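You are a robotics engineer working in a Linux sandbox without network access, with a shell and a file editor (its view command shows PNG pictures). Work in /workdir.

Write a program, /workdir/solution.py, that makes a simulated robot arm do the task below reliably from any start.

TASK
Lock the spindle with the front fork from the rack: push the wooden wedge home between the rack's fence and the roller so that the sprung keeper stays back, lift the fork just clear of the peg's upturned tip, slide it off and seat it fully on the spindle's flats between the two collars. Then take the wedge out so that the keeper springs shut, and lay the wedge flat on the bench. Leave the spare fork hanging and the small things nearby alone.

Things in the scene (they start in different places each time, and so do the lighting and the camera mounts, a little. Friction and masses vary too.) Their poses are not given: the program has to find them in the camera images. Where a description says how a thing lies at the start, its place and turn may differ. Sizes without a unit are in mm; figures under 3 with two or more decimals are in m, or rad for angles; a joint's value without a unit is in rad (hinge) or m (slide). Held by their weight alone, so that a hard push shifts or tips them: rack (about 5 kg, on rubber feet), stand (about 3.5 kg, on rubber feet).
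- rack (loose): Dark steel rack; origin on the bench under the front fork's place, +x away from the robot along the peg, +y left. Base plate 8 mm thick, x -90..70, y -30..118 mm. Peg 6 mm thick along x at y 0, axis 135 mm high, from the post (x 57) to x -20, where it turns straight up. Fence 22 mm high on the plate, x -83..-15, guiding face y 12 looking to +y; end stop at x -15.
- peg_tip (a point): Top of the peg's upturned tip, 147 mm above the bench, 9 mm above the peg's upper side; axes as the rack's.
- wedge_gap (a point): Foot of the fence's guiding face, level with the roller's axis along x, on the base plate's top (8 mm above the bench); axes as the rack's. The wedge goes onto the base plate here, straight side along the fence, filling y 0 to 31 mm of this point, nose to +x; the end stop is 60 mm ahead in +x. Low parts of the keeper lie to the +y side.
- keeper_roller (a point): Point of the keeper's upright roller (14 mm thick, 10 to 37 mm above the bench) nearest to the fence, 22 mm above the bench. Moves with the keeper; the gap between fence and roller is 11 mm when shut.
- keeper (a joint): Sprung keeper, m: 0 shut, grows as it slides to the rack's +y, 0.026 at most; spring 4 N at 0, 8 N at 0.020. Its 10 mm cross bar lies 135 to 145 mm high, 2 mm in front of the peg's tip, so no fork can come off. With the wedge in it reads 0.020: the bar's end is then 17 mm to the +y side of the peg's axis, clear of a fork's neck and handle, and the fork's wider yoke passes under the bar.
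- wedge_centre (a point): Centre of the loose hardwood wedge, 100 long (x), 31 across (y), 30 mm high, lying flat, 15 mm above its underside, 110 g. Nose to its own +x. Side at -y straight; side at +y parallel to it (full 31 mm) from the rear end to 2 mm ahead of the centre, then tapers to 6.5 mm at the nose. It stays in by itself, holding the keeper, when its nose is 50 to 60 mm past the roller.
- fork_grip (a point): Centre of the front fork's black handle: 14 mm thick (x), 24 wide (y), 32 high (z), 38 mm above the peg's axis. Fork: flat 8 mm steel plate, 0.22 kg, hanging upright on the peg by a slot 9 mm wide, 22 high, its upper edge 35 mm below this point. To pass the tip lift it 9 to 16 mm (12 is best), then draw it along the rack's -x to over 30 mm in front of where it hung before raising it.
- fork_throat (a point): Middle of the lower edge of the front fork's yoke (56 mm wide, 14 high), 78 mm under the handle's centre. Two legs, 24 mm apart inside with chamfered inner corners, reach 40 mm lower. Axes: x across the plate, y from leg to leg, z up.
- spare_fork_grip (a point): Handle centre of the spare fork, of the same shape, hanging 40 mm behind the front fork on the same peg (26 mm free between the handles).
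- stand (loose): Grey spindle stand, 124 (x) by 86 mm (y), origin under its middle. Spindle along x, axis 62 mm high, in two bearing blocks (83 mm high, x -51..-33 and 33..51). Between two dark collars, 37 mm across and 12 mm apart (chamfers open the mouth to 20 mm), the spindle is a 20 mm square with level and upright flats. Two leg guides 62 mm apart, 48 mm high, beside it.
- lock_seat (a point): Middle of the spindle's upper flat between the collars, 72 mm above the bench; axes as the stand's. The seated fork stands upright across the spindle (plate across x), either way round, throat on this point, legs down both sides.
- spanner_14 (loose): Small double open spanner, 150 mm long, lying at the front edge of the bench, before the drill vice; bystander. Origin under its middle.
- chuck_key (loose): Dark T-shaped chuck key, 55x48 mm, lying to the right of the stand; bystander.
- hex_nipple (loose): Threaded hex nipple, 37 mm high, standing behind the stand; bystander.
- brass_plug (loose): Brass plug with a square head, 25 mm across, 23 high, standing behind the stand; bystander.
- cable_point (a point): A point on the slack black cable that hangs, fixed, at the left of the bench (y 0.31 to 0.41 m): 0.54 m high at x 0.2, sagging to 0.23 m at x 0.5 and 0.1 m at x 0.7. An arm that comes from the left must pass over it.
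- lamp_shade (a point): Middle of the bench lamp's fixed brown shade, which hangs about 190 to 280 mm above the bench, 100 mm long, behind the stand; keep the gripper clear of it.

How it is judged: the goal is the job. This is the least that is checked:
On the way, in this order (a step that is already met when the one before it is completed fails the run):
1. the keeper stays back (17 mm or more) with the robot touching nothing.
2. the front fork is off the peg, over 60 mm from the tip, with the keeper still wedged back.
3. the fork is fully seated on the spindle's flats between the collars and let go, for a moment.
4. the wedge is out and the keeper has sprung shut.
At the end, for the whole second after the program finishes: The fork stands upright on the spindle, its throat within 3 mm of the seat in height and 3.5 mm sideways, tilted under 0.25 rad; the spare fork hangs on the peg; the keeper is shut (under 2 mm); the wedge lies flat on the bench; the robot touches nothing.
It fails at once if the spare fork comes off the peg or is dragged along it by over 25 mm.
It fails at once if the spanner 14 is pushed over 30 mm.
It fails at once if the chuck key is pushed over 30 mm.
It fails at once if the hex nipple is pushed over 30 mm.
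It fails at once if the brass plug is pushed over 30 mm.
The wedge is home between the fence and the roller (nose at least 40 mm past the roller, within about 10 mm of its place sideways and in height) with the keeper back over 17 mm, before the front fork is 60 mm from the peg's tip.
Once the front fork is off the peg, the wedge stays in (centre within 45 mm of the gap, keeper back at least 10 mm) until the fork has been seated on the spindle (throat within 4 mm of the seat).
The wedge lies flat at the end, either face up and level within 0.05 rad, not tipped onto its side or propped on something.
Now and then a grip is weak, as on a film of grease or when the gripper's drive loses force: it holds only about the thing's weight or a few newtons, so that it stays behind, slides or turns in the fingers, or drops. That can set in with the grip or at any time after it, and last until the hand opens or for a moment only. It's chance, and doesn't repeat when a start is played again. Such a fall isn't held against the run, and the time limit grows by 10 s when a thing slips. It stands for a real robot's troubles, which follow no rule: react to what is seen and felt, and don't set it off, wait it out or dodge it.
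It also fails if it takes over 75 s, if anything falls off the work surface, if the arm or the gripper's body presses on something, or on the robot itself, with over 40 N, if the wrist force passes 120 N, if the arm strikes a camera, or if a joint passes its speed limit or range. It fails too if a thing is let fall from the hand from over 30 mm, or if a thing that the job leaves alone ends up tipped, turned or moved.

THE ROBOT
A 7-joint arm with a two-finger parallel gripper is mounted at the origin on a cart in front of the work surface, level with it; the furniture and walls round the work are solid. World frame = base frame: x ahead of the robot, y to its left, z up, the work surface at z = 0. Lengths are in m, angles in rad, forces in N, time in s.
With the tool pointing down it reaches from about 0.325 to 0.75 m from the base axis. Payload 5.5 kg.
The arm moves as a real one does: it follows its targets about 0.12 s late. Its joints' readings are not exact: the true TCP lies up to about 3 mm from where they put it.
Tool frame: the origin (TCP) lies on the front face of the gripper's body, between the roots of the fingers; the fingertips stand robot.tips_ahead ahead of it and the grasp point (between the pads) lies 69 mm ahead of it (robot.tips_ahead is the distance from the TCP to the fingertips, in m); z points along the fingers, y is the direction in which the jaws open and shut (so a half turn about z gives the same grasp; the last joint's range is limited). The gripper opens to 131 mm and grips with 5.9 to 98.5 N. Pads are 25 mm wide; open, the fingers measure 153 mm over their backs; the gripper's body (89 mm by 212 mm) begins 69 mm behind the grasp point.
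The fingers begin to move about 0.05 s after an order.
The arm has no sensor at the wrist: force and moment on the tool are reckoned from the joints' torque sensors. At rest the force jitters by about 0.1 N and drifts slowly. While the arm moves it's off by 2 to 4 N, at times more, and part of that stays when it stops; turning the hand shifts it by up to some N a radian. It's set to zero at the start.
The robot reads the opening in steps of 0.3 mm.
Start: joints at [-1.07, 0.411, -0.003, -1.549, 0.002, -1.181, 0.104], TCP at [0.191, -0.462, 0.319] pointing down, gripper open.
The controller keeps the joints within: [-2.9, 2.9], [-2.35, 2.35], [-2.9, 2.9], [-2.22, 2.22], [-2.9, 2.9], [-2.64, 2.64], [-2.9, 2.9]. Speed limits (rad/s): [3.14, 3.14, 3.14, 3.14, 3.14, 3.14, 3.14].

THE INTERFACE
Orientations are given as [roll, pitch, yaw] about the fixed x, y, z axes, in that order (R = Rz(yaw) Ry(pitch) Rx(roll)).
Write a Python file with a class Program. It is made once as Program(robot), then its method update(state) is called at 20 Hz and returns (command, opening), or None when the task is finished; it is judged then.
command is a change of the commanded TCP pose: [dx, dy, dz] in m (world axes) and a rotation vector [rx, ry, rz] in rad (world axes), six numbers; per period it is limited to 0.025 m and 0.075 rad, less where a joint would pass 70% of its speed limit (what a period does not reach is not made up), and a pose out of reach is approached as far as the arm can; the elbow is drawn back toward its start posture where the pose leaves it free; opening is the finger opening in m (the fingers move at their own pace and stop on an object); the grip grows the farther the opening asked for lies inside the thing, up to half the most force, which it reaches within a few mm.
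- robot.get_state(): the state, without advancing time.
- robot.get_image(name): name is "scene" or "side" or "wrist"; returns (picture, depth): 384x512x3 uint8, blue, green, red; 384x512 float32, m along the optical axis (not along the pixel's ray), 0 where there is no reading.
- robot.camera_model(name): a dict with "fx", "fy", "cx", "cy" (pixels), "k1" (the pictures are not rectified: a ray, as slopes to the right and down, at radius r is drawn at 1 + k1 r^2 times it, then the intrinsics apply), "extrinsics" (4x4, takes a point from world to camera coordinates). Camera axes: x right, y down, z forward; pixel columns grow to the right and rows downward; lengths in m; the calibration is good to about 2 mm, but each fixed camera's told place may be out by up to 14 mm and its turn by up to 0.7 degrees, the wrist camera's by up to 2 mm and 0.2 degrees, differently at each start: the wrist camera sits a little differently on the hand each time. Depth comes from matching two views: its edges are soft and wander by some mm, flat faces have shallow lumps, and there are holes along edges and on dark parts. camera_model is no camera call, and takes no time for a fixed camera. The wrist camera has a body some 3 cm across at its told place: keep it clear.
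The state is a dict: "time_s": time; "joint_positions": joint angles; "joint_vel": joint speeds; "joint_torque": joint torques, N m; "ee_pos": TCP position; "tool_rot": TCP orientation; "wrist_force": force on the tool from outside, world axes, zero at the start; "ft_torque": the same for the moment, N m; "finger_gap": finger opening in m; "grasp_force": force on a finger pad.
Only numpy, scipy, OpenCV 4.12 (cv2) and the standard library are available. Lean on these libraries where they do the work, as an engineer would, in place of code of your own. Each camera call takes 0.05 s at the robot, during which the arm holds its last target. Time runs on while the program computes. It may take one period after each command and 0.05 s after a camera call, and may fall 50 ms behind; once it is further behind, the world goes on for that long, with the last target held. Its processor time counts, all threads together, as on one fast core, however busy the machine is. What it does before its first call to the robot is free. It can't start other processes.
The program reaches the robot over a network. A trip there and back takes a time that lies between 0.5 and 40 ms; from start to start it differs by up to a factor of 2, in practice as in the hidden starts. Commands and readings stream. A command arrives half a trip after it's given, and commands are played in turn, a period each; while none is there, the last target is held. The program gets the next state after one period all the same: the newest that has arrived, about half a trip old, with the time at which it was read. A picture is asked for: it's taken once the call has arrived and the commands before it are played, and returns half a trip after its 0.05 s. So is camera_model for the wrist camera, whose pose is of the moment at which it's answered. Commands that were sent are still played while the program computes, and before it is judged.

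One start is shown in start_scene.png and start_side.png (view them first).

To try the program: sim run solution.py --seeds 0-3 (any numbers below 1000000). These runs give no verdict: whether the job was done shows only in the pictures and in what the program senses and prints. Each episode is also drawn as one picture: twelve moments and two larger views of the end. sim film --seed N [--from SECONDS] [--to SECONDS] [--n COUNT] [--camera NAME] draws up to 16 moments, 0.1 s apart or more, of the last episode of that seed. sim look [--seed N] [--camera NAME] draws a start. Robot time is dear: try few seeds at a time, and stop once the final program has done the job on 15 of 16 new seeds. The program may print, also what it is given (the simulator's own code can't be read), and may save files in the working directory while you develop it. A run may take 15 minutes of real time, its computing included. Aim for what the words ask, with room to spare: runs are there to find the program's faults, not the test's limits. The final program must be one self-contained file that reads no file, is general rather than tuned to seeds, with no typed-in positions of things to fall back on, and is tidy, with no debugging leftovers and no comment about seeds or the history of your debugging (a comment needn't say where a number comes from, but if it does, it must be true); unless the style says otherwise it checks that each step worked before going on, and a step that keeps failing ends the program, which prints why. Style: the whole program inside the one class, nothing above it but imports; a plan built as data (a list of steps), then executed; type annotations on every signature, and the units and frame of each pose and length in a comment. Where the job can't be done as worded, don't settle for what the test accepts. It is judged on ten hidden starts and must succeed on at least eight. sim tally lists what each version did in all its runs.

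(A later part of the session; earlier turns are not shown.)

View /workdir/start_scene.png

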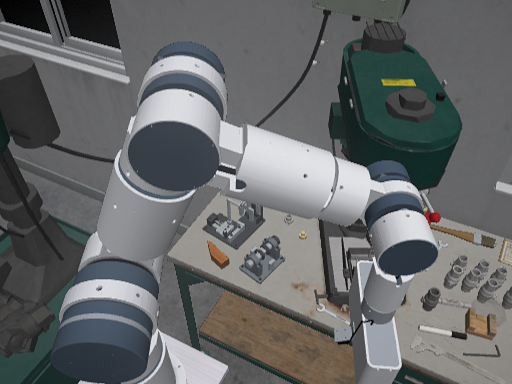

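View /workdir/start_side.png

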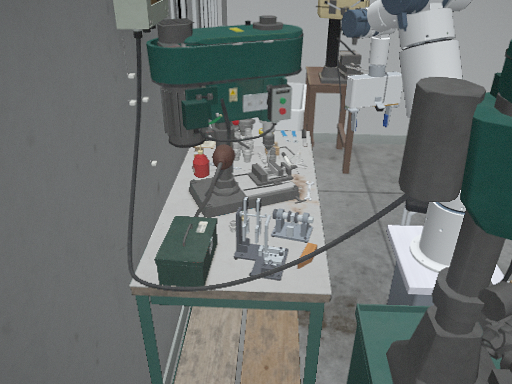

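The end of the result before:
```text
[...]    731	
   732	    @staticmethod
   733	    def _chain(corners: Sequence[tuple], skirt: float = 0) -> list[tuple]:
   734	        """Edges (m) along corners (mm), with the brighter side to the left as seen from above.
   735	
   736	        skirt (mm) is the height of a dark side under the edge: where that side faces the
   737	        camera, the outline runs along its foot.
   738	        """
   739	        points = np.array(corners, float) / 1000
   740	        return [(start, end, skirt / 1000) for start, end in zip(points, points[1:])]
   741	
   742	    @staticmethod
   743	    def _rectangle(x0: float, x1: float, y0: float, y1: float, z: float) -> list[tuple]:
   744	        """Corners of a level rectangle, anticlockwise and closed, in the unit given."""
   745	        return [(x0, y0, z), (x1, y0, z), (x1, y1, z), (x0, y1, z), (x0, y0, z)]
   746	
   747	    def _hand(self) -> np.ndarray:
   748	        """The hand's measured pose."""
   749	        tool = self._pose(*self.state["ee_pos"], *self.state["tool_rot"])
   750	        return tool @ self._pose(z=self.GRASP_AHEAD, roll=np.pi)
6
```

```bash
cd /workdir && wc -l solution.py && sed -n 1,400p solution.py
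```

```bash
cd /workdir && sed -n 400,800p solution.py
```

```bash
cd /workdir && cat mkdbg.py summ.py chk.py; cat fault_base.txt; sim tally
```

```text
750 solution.py
from collections.abc import Callable, Generator, Sequence
from types import SimpleNamespace
from typing import Any

import cv2
import numpy as np
from scipy.optimize import least_squares
from scipy.spatial.transform import Rotation


class Program:
    """Wedges the keeper back, seats the front fork on the spindle, and lays the wedge down.

    Units: m, rad, N and s, except where a comment says mm or px. A pose is a 4x4 matrix, in
    the world frame as the joint readings give it unless another frame is named.
    Frames: rack and stand as in the task; wedge at its centre, nose to +x; fork at its
    handle's centre, x across the plate, z up; hand at the grasp point, x toward the wrist
    camera, y along the jaws' travel, z toward the wrist (unturned, it points straight down).
    """

    Motion = Generator[np.ndarray, None, Any]  # yields one six-number command per period
    Path = list[tuple[np.ndarray, float]]  # poses to pass, each with the speed (m/s) toward it

    PERIOD = 0.05  # s
    TURN_SPEED = 1.3  # rad/s
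    TRIES = 4  # failures of one step that end the program
    GRASP_AHEAD = 0.069  # m, from the TCP to the grasp point along the fingers
    FIRM = 44  # N, least pad force of a sound grip
    OPEN = 0.131  # m, widest opening
    TRAVEL_Z = 0.23  # m, world; at this hand height the fingers pass over the hanging forks
    SURVEY = (0.46, 0.0, TRAVEL_Z)  # m, world; hand place that shows the bench to the camera
    BODY = (0, 0, 0.129, 0.0445, 0.106, 0.06)  # m, hand frame; gripper body's centre and half sizes
    MARGIN = 0.01  # m, kept between the gripper's body and other things

    WEDGE_WIDTH = 0.031  # m
    # m, wedge frame; at the end that stays outside the fence
    WEDGE_GRIP = (-0.040, 0.0, 0.009)
    LEAN_BACK = 0.06  # rad; the hand's pitch on the wedge, which keeps the camera off the forks
    WEDGE_TOP = ((-50, -15.5), (50, -15.5), (50, -9), (2, 15.5), (-50, 15.5))  # mm, wedge frame
    ROLLER_X = -0.075  # m, rack frame
    LANE_Y = 0.0275  # m, rack frame; wedge centre with its straight side on the fence
    LANE_Z = 0.023  # m, rack frame; wedge centre when it lies on the base plate
    LANE_START = -0.147  # m, rack frame; wedge centre with its nose just short of the plate
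    LANE_TAPER = -0.122  # m, rack frame; wedge centre as its taper meets the roller
    LANE_HOME = -0.068  # m, rack frame; wedge centre with its nose 57 mm past the roller
    PUSH_HEIGHT = 0.005  # m above the base plate; room for the wrist to bend under the push
    BAR_MIDDLE = 0.023  # m, rack frame; y of the middle of the shut keeper's cross bar

    HANDLE = 0.014  # m, thickness of the fork's handle
    # m and rad, fork frame; the gripper's long side along x and leaning left, away from the drill
    FORK_GRIP = (0.0, 0.0, -0.004, 0.0, 0.15, np.pi / 2)
    # mm, fork frame; centres and half sizes of the handle, the neck, the yoke and the legs
    FORK_BOXES = ((0, 0, 0.5, 7, 11, 16.5), (0, 0, -40, 4, 10, 24), (0, 0, -71, 4, 28, 7),
                  (0, 20, -98, 4, 8, 20), (0, -20, -98, 4, 8, 20))
    THROAT = (0, 0, -0.078, 1)  # m, fork frame, homogeneous
    HANG_Z = 0.173  # m, rack frame; handle centre of a hanging fork
    UNHOOK_LIFT = 0.012  # m, rack +z
    UNHOOK_X = -0.052  # m, rack frame; here the fork can rise past the keeper's bar
    SEATED_Z = 0.150  # m, stand frame; handle centre of the seated fork
    MOUTH_Z = 0.203  # m, stand frame; handle centre with the legs just above the collars
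    CARRY_Z = 0.222  # m, stand frame; handle centre with the legs clear of the bearing blocks

    # Seen from above, as (x0, x1, y0, y1, height) in mm in the thing's frame; later boxes on top.
    RACK_BOXES = ((-100, 10, -40, 128, 0), (-90, 0, -30, 118, 8), (0, 70, -30, 44, 8),
                  (-83, -7, 2, 12, 30), (-83, -30, 28, 68, 26), (-68, -30, 96, 118, 36))
    STAND_BOXES = ((-72, 72, -53, 53, 0), (-62, 62, -43, 43, 10), (-10, 10, -41, -31, 48),
                   (-10, 10, 31, 41, 48), (-66, 66, -11, 11, 72), (-16, 16, -17, 17, 75),
                   (-51, -33, -28, 28, 75), (33, 51, -28, 28, 75))
    BANDS = (-0.005, 0.004, 0.016, 0.055, 0.095)  # m above the bench; limits of four height bands

    def __init__(self, robot: Any) -> None:
        self.robot = robot
        # Each step: name, action, when it is needed (None: always), what to do at once if it
        # fails, and the step at which to resume then.
        self.plan = [
            ("survey", self._survey, None, None, "survey"),
            ("grasp wedge", self._grasp_wedge, None, self._put_wedge_back, "grasp wedge"),
            ("aim wedge", self._aim_wedge, self._wedge_astray, self._put_wedge_back, "grasp wedge"),
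            ("push wedge home", self._push_wedge, None, self._put_wedge_back, "grasp wedge"),
            ("find fork", self._locate_fork, None, None, "find fork"),
            ("grasp fork", self._grasp_fork, self._fork_unseated, self._let_go_of_fork, "find fork"),
            ("unhook fork", self._unhook_fork, self._fork_at_rack, self._hang_fork_back, "find fork"),
            ("seat fork", self._seat_fork, self._holding, None, "seat fork"),
            ("release fork", self._release_fork, None, None, "find fork"),
            ("grasp wedge again", self._grasp_wedge, None, self._put_wedge_back, "grasp wedge again"),
            ("withdraw wedge", self._withdraw_wedge, None, self._put_wedge_back, "grasp wedge again"),
            ("lay wedge down", self._lay_wedge, None, self._put_wedge_back, "grasp wedge again"),
        ]
        self.state = robot.get_state()
        self.target = self._hand()  # commanded hand pose
        self.opening = self.OPEN  # m, commanded
        self.camera_shift = np.zeros(3)  # m, hand frame; true camera place less the told one
        self.rays: np.ndarray | None = None  # per pixel, camera frame, scaled to z = 1
        self.rack = self.stand = self.wedge = self.fork = np.eye(4)  # latest known poses
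        self.held = np.eye(4)  # pose of the held thing, hand frame
        self.gripped: float | None = None  # m, width of the thing in the fingers
        self.tare = np.zeros(3)  # N, world; force reading at the last picture or release
        self.commands = self._execute()

    def update(self, state: dict) -> tuple[np.ndarray, float] | None:
        self.state = state
        command = next(self.commands, None)
        return None if command is None else (command, self.opening)

    def _execute(self) -> Motion:
        """Runs the plan; a step fails by raising RuntimeError."""
        names = [name for name, *_ in self.plan]
        failures = dict.fromkeys(names, 0)
        index = 0
        while index < len(self.plan):
            name, action, needed, recovery, fallback = self.plan[index]
            try:
                if needed is None or needed():
                    yield from action()
                index += 1
            except RuntimeError as error:
                failures[name] += 1
                print(f"{self.state['time_s']:.1f} s: '{name}' failed: {error}")
                if recovery is not None:
                    yield from recovery()
                if failures[name] >= self.TRIES:
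                    print(f"Giving up: '{name}' failed {self.TRIES} times.")
                    return
                index = names.index(fallback)
        print(f"Done after {self.state['time_s']:.1f} s.")

    # ---------------------------------------------------------------- steps

    def _survey(self) -> Motion:
        """Finds the rack, the stand and the wedge from above the bench."""
        yield from self._travel(self._pose(*self.SURVEY))
        self._calibrate(self._look())
        view = self._look()
        self.rack = self._find_rack(view, self._match_heights(view, self.RACK_BOXES))
        self.stand = self._find_stand(view, self._match_heights(view, self.STAND_BOXES))
        self.wedge = self._find_wedge(view)
        self.fork = self.rack @ self._pose(z=self.HANG_Z)
        yield from self._wait(0.1)
        self.target = self._hand()  # the arm sags at the start; by now it is on its target

    def _grasp_wedge(self) -> Motion:
        """Grips the wedge's rear end, wherever it lies."""
        if self.wedge is None:
            yield from self._travel(self._pose(*self.SURVEY))
            self.wedge = self._find_wedge(self._look())
        self.opening = self.WEDGE_WIDTH + 0.018
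        yield from self._travel(self._raised(self._wedge_grasp(), 0.04))
        self.wedge = None
        self.wedge = self._find_wedge(self._look())
        grasp = self._wedge_grasp()
        yield from self._move([(self._raised(grasp, 0.03), 0.06), (grasp, 0.08)])
        yield from self._grip(self.WEDGE_WIDTH)
        wedge = self._relative(self._hand(), self.wedge)
        self.held = self._pose(wedge[0, 3], 0, wedge[2, 3], pitch=self._angles(wedge)[1])

    def _aim_wedge(self) -> Motion:
        """Carries the wedge, low, to the mouth of the gap and measures the two together."""
        hand = self._lane(self.LANE_START, 0.002, self.PUSH_HEIGHT) @ np.linalg.inv(self.held)
        if self._in_lane(self.wedge):
            path = self._way_out()
        else:
            lifted = self._raised(self.target, max(hand[2, 3] - self.target[2, 3], 0.002))
            unturned = lifted.copy()
            unturned[:2, 3] = hand[:2, 3]
            path = [(lifted, 0.05), (unturned, 0.15)]
        yield from self._move(path + [(hand, 0.1)], limit=30)
        view = self._look()
        self.rack = self._find_rack(view, self.rack)
        self._check_held_wedge(view)

    def _push_wedge(self) -> Motion:
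        """Pushes the wedge along the fence, lets go, and checks that the keeper stays back."""
        x = self._relative(self.rack, self.wedge)[0, 3]
        height = self.PUSH_HEIGHT
        entry = [(self._lane(x, 0.002, height), 0.01), (self._lane(self.LANE_TAPER, 0.002, height), 0.05)]
        # The arm gives by several mm under the push: aim beyond home, and stop on getting there.
        push = [(self._lane(self.LANE_HOME, 0.0005, height), 0.045),
                (self._lane(self.LANE_HOME + 0.025, 0.0005, height), 0.02)]
        yield from self._carry((entry if x < self.LANE_TAPER else []) + push, limit=40, until=self._wedge_home)
        yield from self._carry([(self._lane(self.LANE_HOME, 0.0003, 0.001), 0.03)], settle=False)
        self.wedge = self._lane(self.LANE_HOME, 0, 0)
        yield from self._let_go_of_wedge()
        view = self._look()
        self.wedge = None
        self.rack = self._find_rack(view, self.rack)
        self.wedge = self._find_wedge(view)
        x, _, z = self._relative(self.rack, self.wedge)[:3, 3]
        past = x + 0.05 - self.ROLLER_X
        self._require(z < self.LANE_Z + 0.006, "the wedge has ridden up in the gap")
        self._require(past > 0.051, f"the nose is only {past * 1000:.0f} mm past the roller")
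        keeper = self._keeper(view)
        self._require(keeper > 0.017, f"the keeper is only {keeper * 1000:.0f} mm back")

    def _locate_fork(self) -> Motion:
        """Finds the front fork on the peg or, if it has been taken there, on the spindle."""
        self.opening = self.HANDLE + 0.014
        yield from self._travel(self._fork_base() @ self._pose(z=self.TRAVEL_Z) @ self._pose(*self.FORK_GRIP))
        view = self._look()
        if self._fork_at_rack():
            self.rack = self._find_rack(view, self.rack)
        self.fork = self._find_loose_fork(view)

    def _grasp_fork(self) -> Motion:
        """Grips the fork's handle by its broad faces."""
        grasp = self.fork @ self._pose(*self.FORK_GRIP)
        yield from self._move([(self._raised(grasp, 0.04), 0.04), (grasp, 0.07)], limit=12)
        yield from self._grip(self.HANDLE)
        self.held = np.linalg.inv(self._pose(*self.FORK_GRIP))

    def _unhook_fork(self) -> Motion:
        """Lifts the fork just clear of the peg's tip and draws it off toward the robot."""
        x, y, z = self._relative(self.rack, self.fork)[:3, 3]
        z += self.UNHOOK_LIFT
        yield from self._carry([(self.rack @ self._pose(x, y, z), 0.03)], limit=14)
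        slip = self._check_held_fork(self._look())
        self._require(slip < 0.002, f"the fork slid {slip * 1000:.0f} mm in the fingers")
        off = self.rack @ self._pose(self.UNHOOK_X, y, z)
        yield from self._carry([(off, 0.06)], limit=12, settle=False)

    def _seat_fork(self) -> Motion:
        """Carries the fork to the stand and lowers it between the collars."""
        above = self.fork = self.stand @ self._pose(z=self.CARRY_Z)
        fork = self.target @ self.held
        yield from self._carry([(self._raised(fork, above[2, 3] - fork[2, 3]), 0.12), (above, 0.25)])
        view = self._look()
        self._check_held_fork(view)
        self.stand = self._find_stand(view, self.stand)
        yield from self._carry([(self.stand @ self._pose(z=self.MOUTH_Z), 0.05)], limit=12)
        seat = self.stand @ self._pose(z=self.SEATED_Z) @ np.linalg.inv(self.held)
        yield from self._reach([(self._raised(seat, 0.004), 0.06), (seat, 0.02)], limit=10)
        self._check_held_fork(self._look())
        self._require(not self._fork_unseated(), "the fork has stopped short of the spindle's flat")

    def _release_fork(self) -> Motion:
        """Lets go, and checks that the fork stands seated by itself."""
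        yield from self._let_go_of_fork()
        self.fork = self._find_loose_fork(self._look())
        self._require(not self._fork_unseated(), "the fork does not stand on the spindle's flat")

    def _withdraw_wedge(self) -> Motion:
        """Draws the wedge back along the fence until it is clear of the base plate."""
        yield from self._move(self._way_out(), limit=35)
        self._check_held_wedge(self._look())

    def _lay_wedge(self) -> Motion:
        """Lays the wedge on the bench in front of the rack, and checks it and the keeper."""
        hands = [self._lane(self.LANE_START, aside, -0.008) @ np.linalg.inv(self.held)
                 for aside in np.arange(0, 0.06, 0.005)]
        hand = max(hands, key=lambda pose: self._clearance([pose]))
        yield from self._move([(self._raised(hand, 0.01), 0.1)], settle=False)
        yield from self._reach([(hand, 0.03)], limit=8)
        self.wedge = hand @ self.held
        yield from self._let_go_of_wedge(settle=False)
        yield from self._move([(self.target @ self._pose(z=0.05), 0.3), (self._lane(-0.13, 0, 0.18), 0.3)])
        view = self._look()
        self.wedge = None
        self.wedge = self._find_wedge(view)
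        flat = self.wedge[2, 3] - view.floor < 0.0175 and abs(self._angles(self.wedge)[1]) < 0.035
        self._require(flat, "the wedge does not lie flat on the bench")
        keeper = self._keeper(view)
        self._require(keeper < 0.003, f"the keeper is still {keeper * 1000:.0f} mm open")

    # ---------------------------------------------------------------- wedge

    def _lane(self, x: float, aside: float, above: float) -> np.ndarray:
        """Wedge pose at x (rack frame), aside from the fence and above the base plate's top."""
        return self.rack @ self._pose(x, self.LANE_Y + aside, self.LANE_Z + above)

    def _way_out(self) -> Path:
        """Hand path that lifts the gripped wedge a little and draws it back off the base plate."""
        lean = self._angles(self._relative(self.rack, self.target))[0]
        lifted = self._raised(self.target, 0.004 + 0.015 * abs(lean))
        back = min(self.LANE_START - self._relative(self.rack, self.wedge)[0, 3], 0)
        return [(lifted, 0.02), (self._pose(*self.rack[:3, :3] @ (back, 0.001, 0)) @ lifted, 0.07)]

    def _in_lane(self, wedge: np.ndarray) -> bool:
        """Whether the wedge's nose is between the fence and the roller, or past them."""
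        x, y, _, _ = self._relative(self.rack, wedge) @ (0.05, -0.012, 0, 1)
        return x > -0.08 and 0.01 < y < 0.03

    def _wedge_astray(self) -> bool:
        """Whether the wedge is anywhere but straight and level in the gap."""
        _, pitch, yaw = self._angles(self._relative(self.rack, self.wedge))
        return not (self._in_lane(self.wedge) and abs(pitch) < 0.04 and abs(yaw) < 0.05)

    def _wedge_home(self) -> bool:
        """Whether the hand has brought the held wedge to within 2 mm of home."""
        return self._relative(self.rack, self._hand() @ self.held)[0, 3] > self.LANE_HOME - 0.002

    def _wedge_grasp(self) -> np.ndarray:
        """Hand pose for the wedge, leaning sideways as far as its body must to stay clear."""
        _, pitch, yaw = self._angles(self.wedge)
        room = np.linalg.norm(self.wedge[:2, 3]) - 0.43  # m by which the wrist can near the base
        pitch = np.clip(pitch, -np.clip(room / 0.37, 0, 0.12), 0.06) if abs(pitch) > 0.03 else 0
        grasp = self._pose(*self.wedge[:3, 3], 0, pitch, yaw) @ self._pose(*self.WEDGE_GRIP, 0, -self.LEAN_BACK)
        path = [grasp @ self._pose(x) for x in ((0, -0.04, -0.08) if self._in_lane(self.wedge) else (0,))]
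        lean = max(sorted(np.linspace(-0.25, 0.25, 11), key=abs),
                   key=lambda roll: self._clearance([hand @ self._pose(roll=roll) for hand in path]))
        return grasp @ self._pose(roll=lean)

    def _clearance(self, hands: list[np.ndarray]) -> float:
        """Least distance, up to MARGIN, from the gripper's body to the keeper, stand and fork."""
        keeper = np.linspace((-0.035, -0.003, 0.145), (-0.035, 0.07, 0.145), 8)  # rack frame
        blocks = np.linspace((-0.066, 0.01, 0.08), (0.066, 0.01, 0.08), 8)  # stand frame
        fork = np.linspace((0, 0.012, -0.06), (0, 0.012, 0.017), 8)  # fork frame
        keeper = np.vstack([keeper * (1, 1, share) for share in (0.65, 0.8, 1)])
        points = np.vstack([self._local(np.linalg.inv(frame), part) for frame, part in (
            (self.rack, keeper), (self.stand, blocks), (self.fork, fork))])
        gaps = [self._box_distance(self._local(hand, points), np.array([self.BODY])).min() for hand in hands]
        return min(*gaps, self.MARGIN)

    def _check_held_wedge(self, view: SimpleNamespace) -> None:
        """Measures the wedge in the hand; fails if it has slid or turned there."""
        self.wedge = self._find_wedge(view)
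        seen = self._relative(view.hand, self.wedge)
        change = self._relative(self.held, seen)
        self.held = self._pose(*seen[:3, 3], 0, *self._angles(seen)[1:])
        slip, turn = np.linalg.norm(change[:3, 3]), abs(self._angles(change)[1])
        self._require(slip < 0.005 and turn < 0.04, f"the wedge slid {slip * 1000:.0f} mm and turned {turn:.2f} rad")

    def _let_go_of_wedge(self, settle: bool = True) -> Motion:
        """Opens the fingers and backs away upward, taking the camera away from the forks."""
        yield from self._open(self.WEDGE_WIDTH + 0.016)
        yield from self._reach([(self.target @ self._pose(-0.003, 0, 0.04), 0.15)], settle=settle)

    def _put_wedge_back(self) -> Motion:
        """After a failure: sets the wedge down if it is still held, and lets go."""
        if self._holding():
            wedge = self.target @ self.held
            rest = self.rack[2, 3] + (self.LANE_Z if self._in_lane(wedge) else 0.015)
            self.wedge = self._level(wedge, rest)
            drop = max(self.target[2, 3] - rest - self.WEDGE_GRIP[2], 0)
            self.gripped = None
            yield from self._reach([(self._raised(self.target, -drop), 0.04)], limit=8, settle=False)
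        if self.opening < self.WEDGE_WIDTH:
            yield from self._let_go_of_wedge(settle=False)

    # ---------------------------------------------------------------- fork

    def _fork_base(self) -> np.ndarray:
        """The rack's or the stand's pose, whichever the fork was last nearer to."""
        return min(self.rack, self.stand, key=lambda base: np.linalg.norm(base[:2, 3] - self.fork[:2, 3]))

    def _fork_at_rack(self) -> bool:
        return self._fork_base() is self.rack

    def _fork_unseated(self) -> bool:
        """Whether the fork's throat, as last measured, is away from the spindle's flat."""
        x, y, z, _ = self._relative(self.stand, self.fork) @ self.THROAT
        return z > self.SEATED_Z + self.THROAT[2] + 0.0025 or np.hypot(x, y) > 0.005

    def _find_loose_fork(self, view: SimpleNamespace) -> np.ndarray:
        """The pose of the fork that hangs on the peg or stands on the spindle."""
        place = (-0.005, 0, self.HANG_Z) if self._fork_at_rack() else (0, 0, self.SEATED_Z + 0.01)
        return self._find_fork(view, self._fork_base() @ self._pose(*place), held=False)

    def _check_held_fork(self, view: SimpleNamespace) -> float:
        """Measures the fork in the hand; returns how far its throat has moved there."""
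        self.fork = self._find_fork(view, view.hand @ self.held, held=True)
        before, self.held = self.held, self._relative(view.hand, self.fork)
        return float(np.linalg.norm((self.held - before) @ self.THROAT))

    def _let_go_of_fork(self) -> Motion:
        """Opens the fingers and rises clear of the handle."""
        yield from self._open(self.HANDLE + (0.014 if self._fork_at_rack() else 0.04))
        yield from self._reach([(self._raised(self.target, max(self.TRAVEL_Z - 0.015 - self.target[2, 3], 0)), 0.15)])

    def _hang_fork_back(self) -> Motion:
        """After a failure on the peg: takes the fork back to where it hung, and lets go."""
        if self._holding():
            self.gripped = None
            y, z = self._relative(self.rack, self.target @ self.held)[1:3, 3]
            for height in (z, self.HANG_Z):
                hand = self.rack @ self._pose(-0.003, y, height) @ np.linalg.inv(self.held)
                yield from self._reach([(hand, 0.04)], limit=8, settle=False)
        yield from self._let_go_of_fork()

    # ---------------------------------------------------------------- moving

    def _holding(self) -> bool:
        return self.gripped is not None

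    def _must_regrip(self) -> bool:
        """Whether the grip has gone weak at a point where the thing can be safely let go."""
        if not self._holding() or self.state["grasp_force"] > self.FIRM:
            return False
        x, y, _ = self._local(self.rack, self._hand()[:3, 3])
        fork_behind_tip = x > -0.012 and abs(y) < 0.02
        return self.gripped == self.WEDGE_WIDTH or fork_behind_tip

    def _wait(self, seconds: float) -> Motion:
        for _ in range(round(seconds / self.PERIOD)):
            yield np.zeros(6)

    def _command(self, hand: np.ndarray) -> np.ndarray:
        """Makes a hand pose the target; returns the change of the TCP's commanded pose."""
        old, self.target = self.target, hand
        shift = (hand - old) @ (0, 0, self.GRASP_AHEAD, 1)
        return np.r_[shift[:3], Rotation.from_matrix(hand[:3, :3] @ old[:3, :3].T).as_rotvec()]
```

```text

    def _trajectory(self, path: Path) -> np.ndarray:
        """Rows of (x, y, z, roll, pitch, yaw), one per period, along path with its corners rounded."""
        poses = [self.target] + [pose for pose, _ in path]
        knots = np.array([np.r_[pose[:3, 3], self._angles(pose)] for pose in poses])
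        knots[:, 5] = np.unwrap(knots[:, 5])
        legs = np.diff(knots, axis=0)
        seconds = np.maximum(np.linalg.norm(legs[:, :3], axis=1) / [speed for _, speed in path],
                             np.linalg.norm(legs[:, 3:] * (3, 3, 1), axis=1) / self.TURN_SPEED)
        times = np.r_[0, np.cumsum(seconds + 1e-6)]
        window = np.hanning(11)[1:-1]
        ticks = np.arange(2 - window.size, times[-1] / self.PERIOD + window.size) * self.PERIOD
        return np.array([np.convolve(np.interp(ticks, times, column), window / window.sum(), "valid")
                         for column in knots.T]).T

    def _reach(self, path: Path, limit: float = 25, settle: bool = True,
               until: Callable[[], bool] | None = None) -> Motion:
        """Takes the hand along path; returns why it stopped short, or None.

        It stops where the force against the motion passes limit (N), or the grip fails.
        settle waits for the arm to come to rest; until, once true, ends the move as a success.
        """
        rows = self._trajectory(path)
        heading = np.zeros(3)
        for tick in range(len(rows) + (15 if settle else 0)):
            goal, before = self._pose(*rows[min(tick, len(rows) - 1)]), self._hand()
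            lead = goal[:3, 3] - self.target[:3, 3]
            if np.linalg.norm(lead) > 1e-5:
                heading = lead / np.linalg.norm(lead)
            yield self._command(goal)
            hand, force = self._hand(), self.state["wrist_force"] - self.tare
            if self._holding() and self.state["finger_gap"] < self.gripped - 0.004:
                self.gripped = None
                return "the thing has slipped out of the fingers"
            blocked = -force @ heading > limit or np.linalg.norm(force) > limit + 30
            if blocked or self._must_regrip():
                yield self._command(hand)
                yield from self._wait(0.25)
                return f"the hand met over {limit} N of resistance" if blocked else "the grip has gone weak"
            if until is not None and until():
                break
            error, step = (np.linalg.norm(hand[:3, 3] - other[:3, 3]) for other in (goal, before))
            if tick > len(rows) + 1 and error < 0.001 and step < 0.0003:
                break
        return None

    def _move(self, path: Path, **options: Any) -> Motion:
        """Like _reach, but stopping short is a failure."""
        trouble = yield from self._reach(path, **options)
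        self._require(trouble is None, trouble)

    def _carry(self, path: Path, **options: Any) -> Motion:
        """Like _move, for a path of the held thing's poses."""
        yield from self._move([(pose @ np.linalg.inv(self.held), speed) for pose, speed in path], **options)

    def _travel(self, goal: np.ndarray) -> Motion:
        """Moves the empty hand to goal, at travel height unless it is near."""
        change = self._relative(self.target, goal)
        far = np.linalg.norm(goal[:2, 3] - self.target[:2, 3]) > 0.05 or abs(self._angles(change)[2]) > 0.3
        vias = [self._raised(hand, max(self.TRAVEL_Z - hand[2, 3], 0)) for hand in (self.target, goal) if far]
        yield from self._move([(hand, 0.35 if far else 0.1) for hand in vias + [goal]])

    def _grip(self, width: float) -> Motion:
        """Shuts the fingers firmly on a thing of the given width."""
        self.opening = width - 0.01
        for _ in range(14):
            yield np.zeros(6)
            if self.state["grasp_force"] > self.FIRM:
                break
        yield from self._wait(0.1)
        gap = self.state["finger_gap"]
        self._require(abs(gap - width) < 0.003, f"the fingers shut to {gap * 1000:.0f} mm, not {width * 1000:.0f}")
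        self._require(self.state["grasp_force"] > self.FIRM, "the grip is weak")
        self.gripped = width

    def _open(self, opening: float) -> Motion:
        self.opening, self.gripped = opening, None
        yield from self._wait(0.25)
        self.tare = self.state["wrist_force"]

    # ---------------------------------------------------------------- finding things

    def _look(self) -> SimpleNamespace:
        """A wrist picture of the resting arm, with its points in the world frame."""
        picture, depth = self.robot.get_image("wrist")
        lens = self.robot.camera_model("wrist")
        if self.rays is None:
            matrix = np.array([[lens["fx"], 0, lens["cx"]], [0, lens["fy"], lens["cy"]], [0, 0, 1]])
            pixels = np.indices(depth.shape, np.float32)[::-1].reshape(2, -1).T
            slopes = cv2.undistortPoints(pixels[:, None], matrix, np.array([lens["k1"], 0, 0, 0]))
            self.rays = cv2.convertPointsToHomogeneous(slopes).reshape(*depth.shape, 3)
        self.state = self.robot.get_state()
        self.tare = self.state["wrist_force"]
        hand = self._hand()
        camera = np.linalg.inv(lens["extrinsics"])
        camera[:3, 3] += hand[:3, :3] @ self.camera_shift
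        points = cv2.transform(self.rays * depth[..., None], camera[:3])
        points[depth <= 0] = np.nan
        heights = points[::3, ::3, 2]
        heights = heights[np.abs(heights) < 0.006]
        light = picture.astype(np.float32) / 255
        return SimpleNamespace(
            picture=picture, lens=lens, camera=camera, hand=hand, points=points,
            floor=float(np.median(heights)) if heights.size else 0.0,  # m, world z of the bench
            nearest=cv2.erode(np.where(depth > 0, depth, np.float32(9)), np.ones((3, 3))),
            grey=cv2.cvtColor(light, cv2.COLOR_BGR2GRAY), warmth=light[..., 2] - light[..., 0])

    def _calibrate(self, view: SimpleNamespace) -> None:
        """Finds the camera's true place on the hand from the blue pads of the open fingers."""
        y = 500 * self.state["finger_gap"]  # mm, hand frame; the pads' faces
        corners = np.array([(-11.3, y, 5), (-11.3, y, -9.5), (11.3, y, -9.5), (11.3, y + 2.5, -9.5),
                            (11.3, y + 2.5, 37.5), (-5, y + 2.5, 37.5)])  # mm, hand frame; left pad
        edges = self._chain(corners) + self._chain(corners[::-1] * (1, -1, 1))
        seen = self._fit_edges(view, -view.warmth, view.hand, edges, (0, 1, 2), "finger pads")
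        self.camera_shift = self.camera_shift - self._relative(view.hand, seen)[:3, 3]

    def _match_heights(self, view: SimpleNamespace, boxes: Sequence[tuple]) -> np.ndarray:
        """Rough pose of a thing on the bench that faces about along the world's x."""
        cell, half = 0.003, 48  # m per grid cell; cells from the template's middle to its edge
        points = view.points.reshape(-1, 3) - (0, 0, view.floor)
        points = points[(points[:, 2] > self.BANDS[0]) & (points[:, 2] < self.BANDS[-1])]
        corner = points[:, :2].min(axis=0) - half * cell
        cells = np.rint((points[:, :2] - corner) / cell).astype(int)
        heights = np.full(cells.max(axis=0) + half + 1, -1, np.float32)
        np.maximum.at(heights, tuple(cells.T), points[:, 2].astype(np.float32))
        bands = np.arange(1, len(self.BANDS))
        seen = (np.digitize(heights, self.BANDS)[..., None] == bands).astype(np.float32)
        model = np.full((2 * half + 1,) * 2, -1.0)
        for *extent, height in boxes:
            x0, x1, y0, y1 = np.rint(np.array(extent) / 1000 / cell).astype(int) + half
            model[x0:x1 + 1, y0:y1 + 1] = height / 1000
        template = (np.digitize(model, self.BANDS)[..., None] == bands).astype(np.float32)
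        template /= np.maximum(template.sum(axis=(0, 1)), 1)
        best, pose = 0.0, np.eye(4)
        for yaw in np.linspace(-0.6, 0.6, 21):
            turn = cv2.getRotationMatrix2D((half, half), np.degrees(yaw), 1)
            scores = cv2.matchTemplate(seen, cv2.warpAffine(template, turn, model.shape), cv2.TM_CCORR)
            _, score, _, (column, row) = cv2.minMaxLoc(scores)
            if score > best:
                x, y = corner + (np.array([row, column]) + half) * cell
                best, pose = score, self._pose(x, y, view.floor, yaw=yaw)
        return pose

    def _find_rack(self, view: SimpleNamespace, guess: np.ndarray) -> np.ndarray:
        """The rack's pose from its dark base plate's outline and its bright fence."""
        plate = [(69, -29.3, 8), (-89.3, -29.3, 8), (-89.3, 117.3, 8), (-0.7, 117.3, 8), (-0.7, 50, 8)]  # mm
        fence = [(-15, 12, 30), (-83, 12, 30), (-83, 2, 30), (-15, 2, 30)]  # mm
        edges = self._chain(plate, skirt=8) + self._chain(fence)
        return self._fit_edges(view, view.grey, self._level(guess, view.floor), edges, (0, 1, 5), "rack")

    def _find_stand(self, view: SimpleNamespace, guess: np.ndarray) -> np.ndarray:
        """The stand's pose from its base's outline, its leg guides and the spindle's flat."""
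        edges = (self._chain(self._rectangle(-62, 62, -43, 43, 10)[::-1], skirt=10)  # mm
                 + self._chain([(-10, 31, 48), (10, 31, 48)]) + self._chain([(10, -31, 48), (-10, -31, 48)])
                 + 3 * self._chain(self._rectangle(-6, 6, -10, 10, 72)))
        return self._fit_edges(view, view.grey, self._level(guess, view.floor), edges, (0, 1, 5), "stand")

    def _find_wedge(self, view: SimpleNamespace) -> np.ndarray:
        """The wedge's pose, lying or held, from the plane and the outline of its orange top."""
        orange = cv2.inRange(cv2.cvtColor(view.picture, cv2.COLOR_BGR2HSV), (5, 90, 50), (19, 255, 255))
        height = view.points[..., 2] - view.floor
        points = view.points[(cv2.erode(orange, np.ones((3, 3))) > 0) & (height > 0.012) & (height < 0.1)]
        self._require(len(points) > 200, "the wedge is not in view")
        points = points[::len(points) // 1000 + 1].astype(float)
        points = points[np.linalg.norm(points - np.median(points, axis=0), axis=1) < 0.08]
        terms = np.c_[points[:, :2] - points[:, :2].mean(axis=0), np.ones(len(points))]
        plane = least_squares(lambda p: terms @ p - points[:, 2], [0, 0, np.percentile(points[:, 2], 70)],
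                              loss="cauchy", f_scale=0.001, x_scale=[10, 10, 1])
        top = points[np.abs(plane.fun) < 0.0025]
        centre = top.mean(axis=0)
        along = np.linalg.svd(top - centre, full_matrices=False)[2][0]
        up = np.array([-plane.x[0], -plane.x[1], 1])
        up /= np.linalg.norm(up)
        outline = np.array(self.WEDGE_TOP) / 1000
        sides = np.roll(outline, -1, axis=0) - outline
        outward = sides[:, ::-1] * (1, -1) / np.linalg.norm(sides, axis=1, keepdims=True)
        fits = []
        for nose in (along, -along):
            rough = np.eye(4)
            rough[:3, :3] = Rotation.align_vectors([up, nose], np.eye(3)[[2, 0]], [np.inf, 1])[0].as_matrix()
            rough[:3, 3] = centre - 0.015 * up

            def overhang(change: np.ndarray) -> np.ndarray:
                flat = self._local(rough @ self._pose(*change[:2], yaw=change[2]), top)[:, :2]
                return np.maximum((flat @ outward.T - (outline * outward).sum(axis=1)).max(axis=1) + 0.002, 0)

            fit = least_squares(overhang, [0.009, 0.002, 0.0], x_scale=[1, 1, 30], max_nfev=15)
            fits.append((fit.cost, rough @ self._pose(*fit.x[:2], yaw=fit.x[2])))
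        guess = min(fits, key=lambda fit: fit[0])[1]
        edges = self._chain([(x, y, 15) for x, y in self.WEDGE_TOP + self.WEDGE_TOP[:1]])
        return self._fit_edges(view, view.warmth, guess, edges, (0, 1, 5), "wedge")

    def _find_fork(self, view: SimpleNamespace, guess: np.ndarray, held: bool) -> np.ndarray:
        """The pose of a fork that is about upright near guess, from its shape and its bright tops."""
        points = view.points[np.linalg.norm(view.points - (guess @ (0, 0, -0.04, 1))[:3], axis=2) < 0.1]
        x, y, z = self._local(view.hand, points).T
        points = points[(held & (np.abs(y) < 0.005)) | (np.abs(x) > 0.025) | (z < -0.019)]  # not the fingers
        x, y, z = self._local(guess, points).T
        near = (np.abs(x) < (0.005 if held else 0.025)) & (np.abs(y) < 0.025) & (z > -0.015) & (z < 0.04)
        self._require(near.sum() > 50, "the fork is not where it should be")
        top = near & (z > np.percentile(z[near], 95) - 0.004)
        pose = guess @ self._pose(0 if held else np.median(x[top]), np.median(y[top]), np.median(z[top]) - 0.017)
        boxes = np.array(self.FORK_BOXES) / 1000
        points = points[self._box_distance(self._local(pose, points), boxes) < 0.012]
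        points = points[::len(points) // 800 + 1]
        basis = self._basis((1, 2, 3) if held else (0, 1, 2, 3, 4))

        def misfit(change: np.ndarray) -> np.ndarray:
            gaps = self._box_distance(self._local(pose @ self._pose(*basis @ change), points), boxes)
            return np.r_[1000 * gaps, 0.3 * change]

        fit = least_squares(misfit, np.zeros(basis.shape[1]), loss="cauchy", max_nfev=20)
        pose = pose @ self._pose(*basis @ fit.x)
        shoulder = np.array([(4, 12, -64), (4, 28, -64), (-4, 28, -64), (-4, 12, -64)])  # mm
        edges = (self._chain(self._rectangle(-4, 4, -10, 10, 17))
                 + self._chain(shoulder) + self._chain(shoulder * (-1, -1, 1)))
        return self._fit_edges(view, view.grey, pose, edges, (0, 1, 3) if held else (0, 1, 3, 4), "fork")

    def _keeper(self, view: SimpleNamespace) -> float:
        """How far the keeper is back, from the middle of its cross bar."""
        x, y, z = self._local(self.rack, view.points.reshape(-1, 3)).T
        bar = y[(np.abs(x + 0.03) < 0.004) & (np.abs(z - 0.142) < 0.006) & (np.abs(y - 0.035) < 0.05)]
        self._require(bar.size > 30, "the keeper's bar is not in view")
        return float(np.percentile(bar, [2, 98]).mean()) - self.BAR_MIDDLE

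    def _fit_edges(self, view: SimpleNamespace, image: np.ndarray, pose: np.ndarray,
                   edges: list[tuple], free: tuple[int, ...], name: str) -> np.ndarray:
        """Refines a pose until the model's edges lie on the steps in the image.

        free picks the changes allowed out of (x, y, z, roll, pitch, yaw), in the thing's frame.
        """
        eye = self._local(pose, view.camera[:3, 3])
        samples, tangents = [], []
        for start, end, skirt in edges:
            length = np.linalg.norm(end - start)
            tangent = (end - start) / length
            if np.cross(tangent, eye - start)[2] > 0:
                start = start - (0, 0, skirt)
            for distance in np.linspace(0.0015, length - 0.0015, max(3, int(length / 0.002))):
                samples.append(start + distance * tangent)
                tangents.append(tangent)
        samples, tangents = np.array(samples), np.array(tangents)
        basis = self._basis(free)
        for reach in (5, 3, 2):  # px, searched to each side of an edge
            pixels, depths = self._project(view, pose, samples)
            along = self._project(view, pose, samples + 0.001 * tangents)[0] - pixels
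            normals = along[:, ::-1] * (1, -1) / np.linalg.norm(along, axis=1, keepdims=True)
            column, row = np.rint(pixels).astype(int).T
            rows, columns = image.shape
            shown = (column > reach) & (column < columns - reach) & (row > reach) & (row < rows - reach)
            shown[shown] = view.nearest[row[shown], column[shown]] > depths[shown] - 0.02
            offsets = np.arange(-reach - 1, reach + 1.1, 0.25)
            grid = (pixels[:, None] + offsets[:, None] * normals[:, None]).astype(np.float32)
            profiles = cv2.remap(image, grid, None, cv2.INTER_CUBIC, borderMode=cv2.BORDER_REPLICATE)
            steps = profiles[:, 8:] - profiles[:, :-8]
            peaks = steps.argmax(axis=1)
            found = shown & (steps.max(axis=1) > 0.02) & (peaks > 0) & (peaks < steps.shape[1] - 1)
            self._require(found.sum() >= 10, f"the {name} cannot be made out")
            goals = pixels + offsets[4 + peaks, None] * normals

            def misfit(change: np.ndarray) -> np.ndarray:
                bleed = change[-1]  # px, by which all bright areas look too small
                moved = self._project(view, pose @ self._pose(*basis @ change[:-1]), samples[found])[0]
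                gaps = ((moved - goals[found]) * normals[found]).sum(axis=1) + bleed
                return np.r_[gaps, 0.05 * change[:-1], bleed]

            fit = least_squares(misfit, np.zeros(len(free) + 1), loss="cauchy", f_scale=reach / 3, xtol=1e-3)
            pose = pose @ self._pose(*basis @ fit.x[:-1])
        agreed = np.sum(np.abs(fit.fun[:found.sum()]) < 1) / shown.sum()
        self._require(agreed > 0.4, f"only {agreed:.0%} of the {name}'s edges fit the picture")
        return pose

    # ---------------------------------------------------------------- geometry

    @staticmethod
    def _require(condition: bool, complaint: str) -> None:
        if not condition:
            raise RuntimeError(complaint)

    @staticmethod
    def _pose(x: float = 0, y: float = 0, z: float = 0,
              roll: float = 0, pitch: float = 0, yaw: float = 0) -> np.ndarray:
        pose = np.eye(4)
        pose[:3, :3] = Rotation.from_euler("xyz", (roll, pitch, yaw)).as_matrix()
        pose[:3, 3] = x, y, z
        return pose

    @staticmethod
    def _angles(pose: np.ndarray) -> np.ndarray:
        """Roll, pitch and yaw of a pose."""
        return Rotation.from_matrix(pose[:3, :3]).as_euler("xyz")

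    @staticmethod
    def _relative(frame: np.ndarray, pose: np.ndarray) -> np.ndarray:
        """A world pose expressed in the given frame."""
        return np.linalg.inv(frame) @ pose

    @staticmethod
    def _local(frame: np.ndarray, points: np.ndarray) -> np.ndarray:
        """World points expressed in the given frame."""
        return (points - frame[:3, 3]) @ frame[:3, :3]

    @staticmethod
    def _raised(pose: np.ndarray, height: float) -> np.ndarray:
        """The pose moved along the world's z."""
        pose = pose.copy()
        pose[2, 3] += height
        return pose

    @staticmethod
    def _basis(free: Sequence[int]) -> np.ndarray:
        """Takes a fit's unknowns (mm, or 0.02 rad) to (x, y, z, roll, pitch, yaw) in m and rad."""
        return np.diag([0.001] * 3 + [0.02] * 3)[:, list(free)]

    @staticmethod
    def _box_distance(points: np.ndarray, boxes: np.ndarray) -> np.ndarray:
        """Signed distance of each point from the nearest box (rows of centre and half sizes)."""
        excess = np.abs(points[:, None] - boxes[:, :3]) - boxes[:, 3:]
        return (np.linalg.norm(np.maximum(excess, 0), axis=2) + np.minimum(excess.max(axis=2), 0)).min(axis=1)

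    def _level(self, pose: np.ndarray, z: float) -> np.ndarray:
        """The same place and heading, level, at world height z."""
        return self._pose(pose[0, 3], pose[1, 3], z, yaw=self._angles(pose)[2])

    def _project(self, view: SimpleNamespace, pose: np.ndarray,
                 points: np.ndarray) -> tuple[np.ndarray, np.ndarray]:
        """Pixels (column, row) and depths of points given in the frame of pose."""
        seen = self._local(self._relative(pose, view.camera), points)
        slopes, lens = seen[:, :2] / seen[:, 2:], view.lens
        slopes = slopes * (1 + lens["k1"] * (slopes ** 2).sum(axis=1, keepdims=True))
        return slopes * (lens["fx"], lens["fy"]) + (lens["cx"], lens["cy"]), seen[:, 2]

    @staticmethod
    def _chain(corners: Sequence[tuple], skirt: float = 0) -> list[tuple]:
        """Edges (m) along corners (mm), with the brighter side to the left as seen from above.

        skirt (mm) is the height of a dark side under the edge: where that side faces the
        camera, the outline runs along its foot.
        """
        points = np.array(corners, float) / 1000
        return [(start, end, skirt / 1000) for start, end in zip(points, points[1:])]

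    @staticmethod
    def _rectangle(x0: float, x1: float, y0: float, y1: float, z: float) -> list[tuple]:
        """Corners of a level rectangle, anticlockwise and closed, in the unit given."""
        return [(x0, y0, z), (x1, y0, z), (x1, y1, z), (x0, y1, z), (x0, y0, z)]

    def _hand(self) -> np.ndarray:
        """The hand's measured pose."""
        tool = self._pose(*self.state["ee_pos"], *self.state["tool_rot"])
        return tool @ self._pose(z=self.GRASP_AHEAD, roll=np.pi)
```

```text
# builds dbg.py: the solution plus logging
import sys
s=open('solution.py').read().replace('class Program:','class Base:')
s=s.replace("        self._require(agreed >","        self.dbg = (name, view, pixels, goals, shown, found, agreed)\n        self._require(agreed >")
s+='''

import pickle,time
class Program(Base):
    def __init__(s,robot):
        s.log=[];s.views=[];s.step='';s.id=int(time.time()*1000);s.notes=[]
        Base.__init__(s,robot)
        def wrap(n,a):
            def g():
                s.step=n;s.note('STEP '+n);yield from a()
            return g
        s.plan=[(p[0],wrap(p[0],p[1]))+tuple(p[2:]) for p in s.plan]
        gi,cm=robot.get_image,robot.camera_model
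        class Rb:
            tips_ahead=robot.tips_ahead
            def get_state(q): return robot.get_state()
            def get_image(q,n): s.im=gi(n);return s.im
            def camera_model(q,n): s.cm=cm(n);return s.cm
        s.robot=Rb();s.saved=0
    def note(s,t): s.notes.append('%.1f %s'%(s.state['time_s'],t))
    def _look(s):
        v=Base._look(s);s.views.append((s.im,s.cm,s.state,dict(step=s.step,shift=s.camera_shift.copy(),rack=s.rack,stand=s.stand,wedge=s.wedge,fork=s.fork,held=s.held)));return v
    def f(s,T): return ' '.join('%.1f'%x for x in np.r_[T[:3,3]*1000,s._angles(T)*1000])
    def _fit_edges(s,view,image,pose,edges,free,name):
        T=Base._fit_edges(s,view,image,pose,edges,free,name)
        s.note('  v%d %s %s ag %.2f | rack %s | stand %s | hand %s'%(len(s.views)-1,name,s.f(T),s.dbg[-1],s.f(s._relative(s.rack,T)),s.f(s._relative(s.stand,T)),s.f(s._relative(view.hand,T))));return T
    def _keeper(s,v):
        k=Base._keeper(s,v);s.note('  keeper %.1f'%(k*1000));return k
    def save(s):
        pickle.dump(dict(log=s.log,views=s.views,notes=s.notes),open('/workdir/d/r_%d.pkl'%s.id,'wb'))
    def update(s,state):
        try: r=Base.update(s,state)
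        except Exception: s.save();raise
        s.log.append((state,s.target,s.opening,s.step))
        if r is None or (state['time_s']>74 and not s.saved): s.saved=1;s.save();print('log',s.id)
        return r
'''
open('dbg.py','w').write(s+(open(sys.argv[1]).read() if len(sys.argv)>1 else ''))
from off import *
import sys
for fn in sorted(glob.glob('d/r_*'))[-int(sys.argv[1]):]:
    d=pickle.load(open(fn,'rb'));L=d['log'];f,p=mk(d['views'][0]);last=d['views'][-1][3]
    print(fn,'end %.1f'%L[-1][0]['time_s'],'rack',xy(p,last['rack'])[[0,1,5]],'stand',xy(p,last['stand'])[[0,1,5]])
    pk={};t0=None;ev=[];tare=0
    for s,T,op,st in L:
        F=s['wrist_force'];pk[st]=max(pk.get(st,0),np.linalg.norm(F))
        if op in(0.004,0.021) or abs(op-0.021)<1e-6 or abs(op-0.004)<1e-6:
            if t0 is None and s['grasp_force']>44: t0=s['time_s'];low=False
            if t0 is not None and s['grasp_force']<44 and not low: low=True;ev.append('%s +%.2f s (t %.1f) F %.1f'%(st,s['time_s']-t0,s['time_s'],s['grasp_force']))
        else: t0=None
    print('   peaks',{k:int(v) for k,v in pk.items()});print('   weak',ev)
    ag={}
    for n in d['notes']:
        w=n.split()
        if 'ag' in w: k=w[2];ag[k]=min(ag.get(k,1),float(w[w.index('ag')+1]))
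    print('   min agree',ag,[n.split()[-1] for n in d['notes'] if 'keeper' in n])
    fk=[n for n in d['notes'] if ' fork ' in n and '|' in n];print('   fork end',fk[-1].split('|')[2] if fk else None, '| hang',fk[0].split('|')[1] if fk else None)
    print('   wedge',[n.split('|')[1].split()[1:4] for n in d['notes'] if ' wedge ' in n and '|' in n])
from off import *
import sys
for fn in sorted(glob.glob('d/r_*'))[-int(sys.argv[1]):]:
    d=pickle.load(open(fn,'rb'));V=d['views'];f,p=mk(V[1]);p.camera_shift=V[1][3]['shift'];v=p._look();w=p._find_wedge(v)
    px=p._project(v,w,np.array([[x,y,.015] for x in np.arange(-.04,0,.003) for y in np.arange(-.011,.012,.003)]))[0].round().astype(int)
    hsv=cv2.cvtColor(v.picture,cv2.COLOR_BGR2HSV)[px[:,1],px[:,0]]
    sp=[]
    for X in V:
        if X[3]['step'] in('find fork','unhook fork','grasp fork'):
            f.set(X);v=p._look()
            try: T=p._find_fork(v,X[3]['rack']@p._pose(0.043,0,0.173),False);sp.append(xy(p,p._relative(X[3]['rack'],T))[0])
            except RuntimeError: sp.append(None)
    fk=[X[3]['fork'] for X in V if X[3]['step']=='unhook fork'][:1]
    md=9;mr=9;q4=0
    for s,T,op,st in d['log']:
        p.state=s;H=p._hand();q4=min(q4,s['joint_positions'][3])
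        if fk and st=='push wedge home':
            c=(H@[.0811,-.0079,.1705,1])[:3];md=min(md,p._box_distance(p._local(fk[0],c[None]),np.array([[0,0,.0005,.007,.012,.0165]]))[0])
    print(fn[-10:],'hsv',hsv.min(0),hsv.max(0),'spare x',[None if x is None else float(x) for x in sp],'front',xy(p,p._relative(V[-1][3]['rack'],fk[0]))[0] if fk else None,'cam gap %.1f q4 %.2f'%(md*1000,q4))

class Dbg(Program): pass
class Program(Dbg):
    def __init__(s,robot):
        Dbg.__init__(s,robot);s.faults=list(FAULTS);s.left=0;s.mask=0;s.t0=0;s.prev=''
        if MARGIN: s.MARGIN=MARGIN
    def update(s,state):
        if s.mask>0:
            s.mask-=1;state=dict(state);state['grasp_force']=49.2
        r=Dbg.update(s,state)
        if r is None: return r
        if s.step!=s.prev: s.prev=s.step;s.t0=state['time_s']
        if s.faults and s.faults[0][0]==s.step and s.gripped and state['time_s']-s.t0>s.faults[0][1]:
            _,_,s.left,silent=s.faults.pop(0);s.w=s.gripped;s.mask=s.left+8 if silent else 0;print('FAULT at %.1f in %s'%(state['time_s'],s.step))
        if s.left>0:
            s.left-=1;return r[0],max(r[1],s.w+0.001)
        return r
version 1, probe0.py: 2 runs, on seeds 0-1; peak wrist force 1 N, highest fall 0 mm, largest shift of a thing to be left alone 0 mm
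version 2, probe1.py: 1 runs, on seeds 1; peak wrist force 3 N, highest fall 0 mm, largest shift of a thing to be left alone 0 mm
version 3, probe2.py: 10 runs, on seeds 2-11; peak wrist force 2 N, highest fall 0 mm, largest shift of a thing to be left alone 0 mm
version 4, dbg.py: 1 runs, on seeds 2; peak wrist force 35 N, highest fall 0 mm, largest shift of a thing to be left alone 0 mm
version 5, dbg.py: 1 runs, on seeds 2; peak wrist force 27 N, highest fall 0 mm, largest shift of a thing to be left alone 0 mm
version 6, dbg.py: 4 runs, on seeds 0-1,3-4; peak wrist force 27 N, highest fall 0 mm, largest shift of a thing to be left alone 0 mm
version 7, dbg.py: 8 runs, on seeds 5-12; peak wrist force 39 N, highest fall 0 mm, largest shift of a thing to be left alone 0 mm
version 8, dbg.py: 3 runs, on seeds 5,9-10; peak wrist force 20 N, highest fall 0 mm, largest shift of a thing to be left alone 0 mm
version 9, fa.py: 1 runs, on seeds 1; peak wrist force 51 N, highest fall 13 mm, largest shift of a thing to be left alone 0 mm
version 10, fb.py: 1 runs, on seeds 11; peak wrist force 35 N, highest fall 8 mm, largest shift of a thing to be left alone 0 mm
version 11, fc.py: 1 runs, on seeds 7; peak wrist force 47 N, highest fall 4 mm, largest shift of a thing to be left alone 0 mm
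The program as it stands hasn't run.
```

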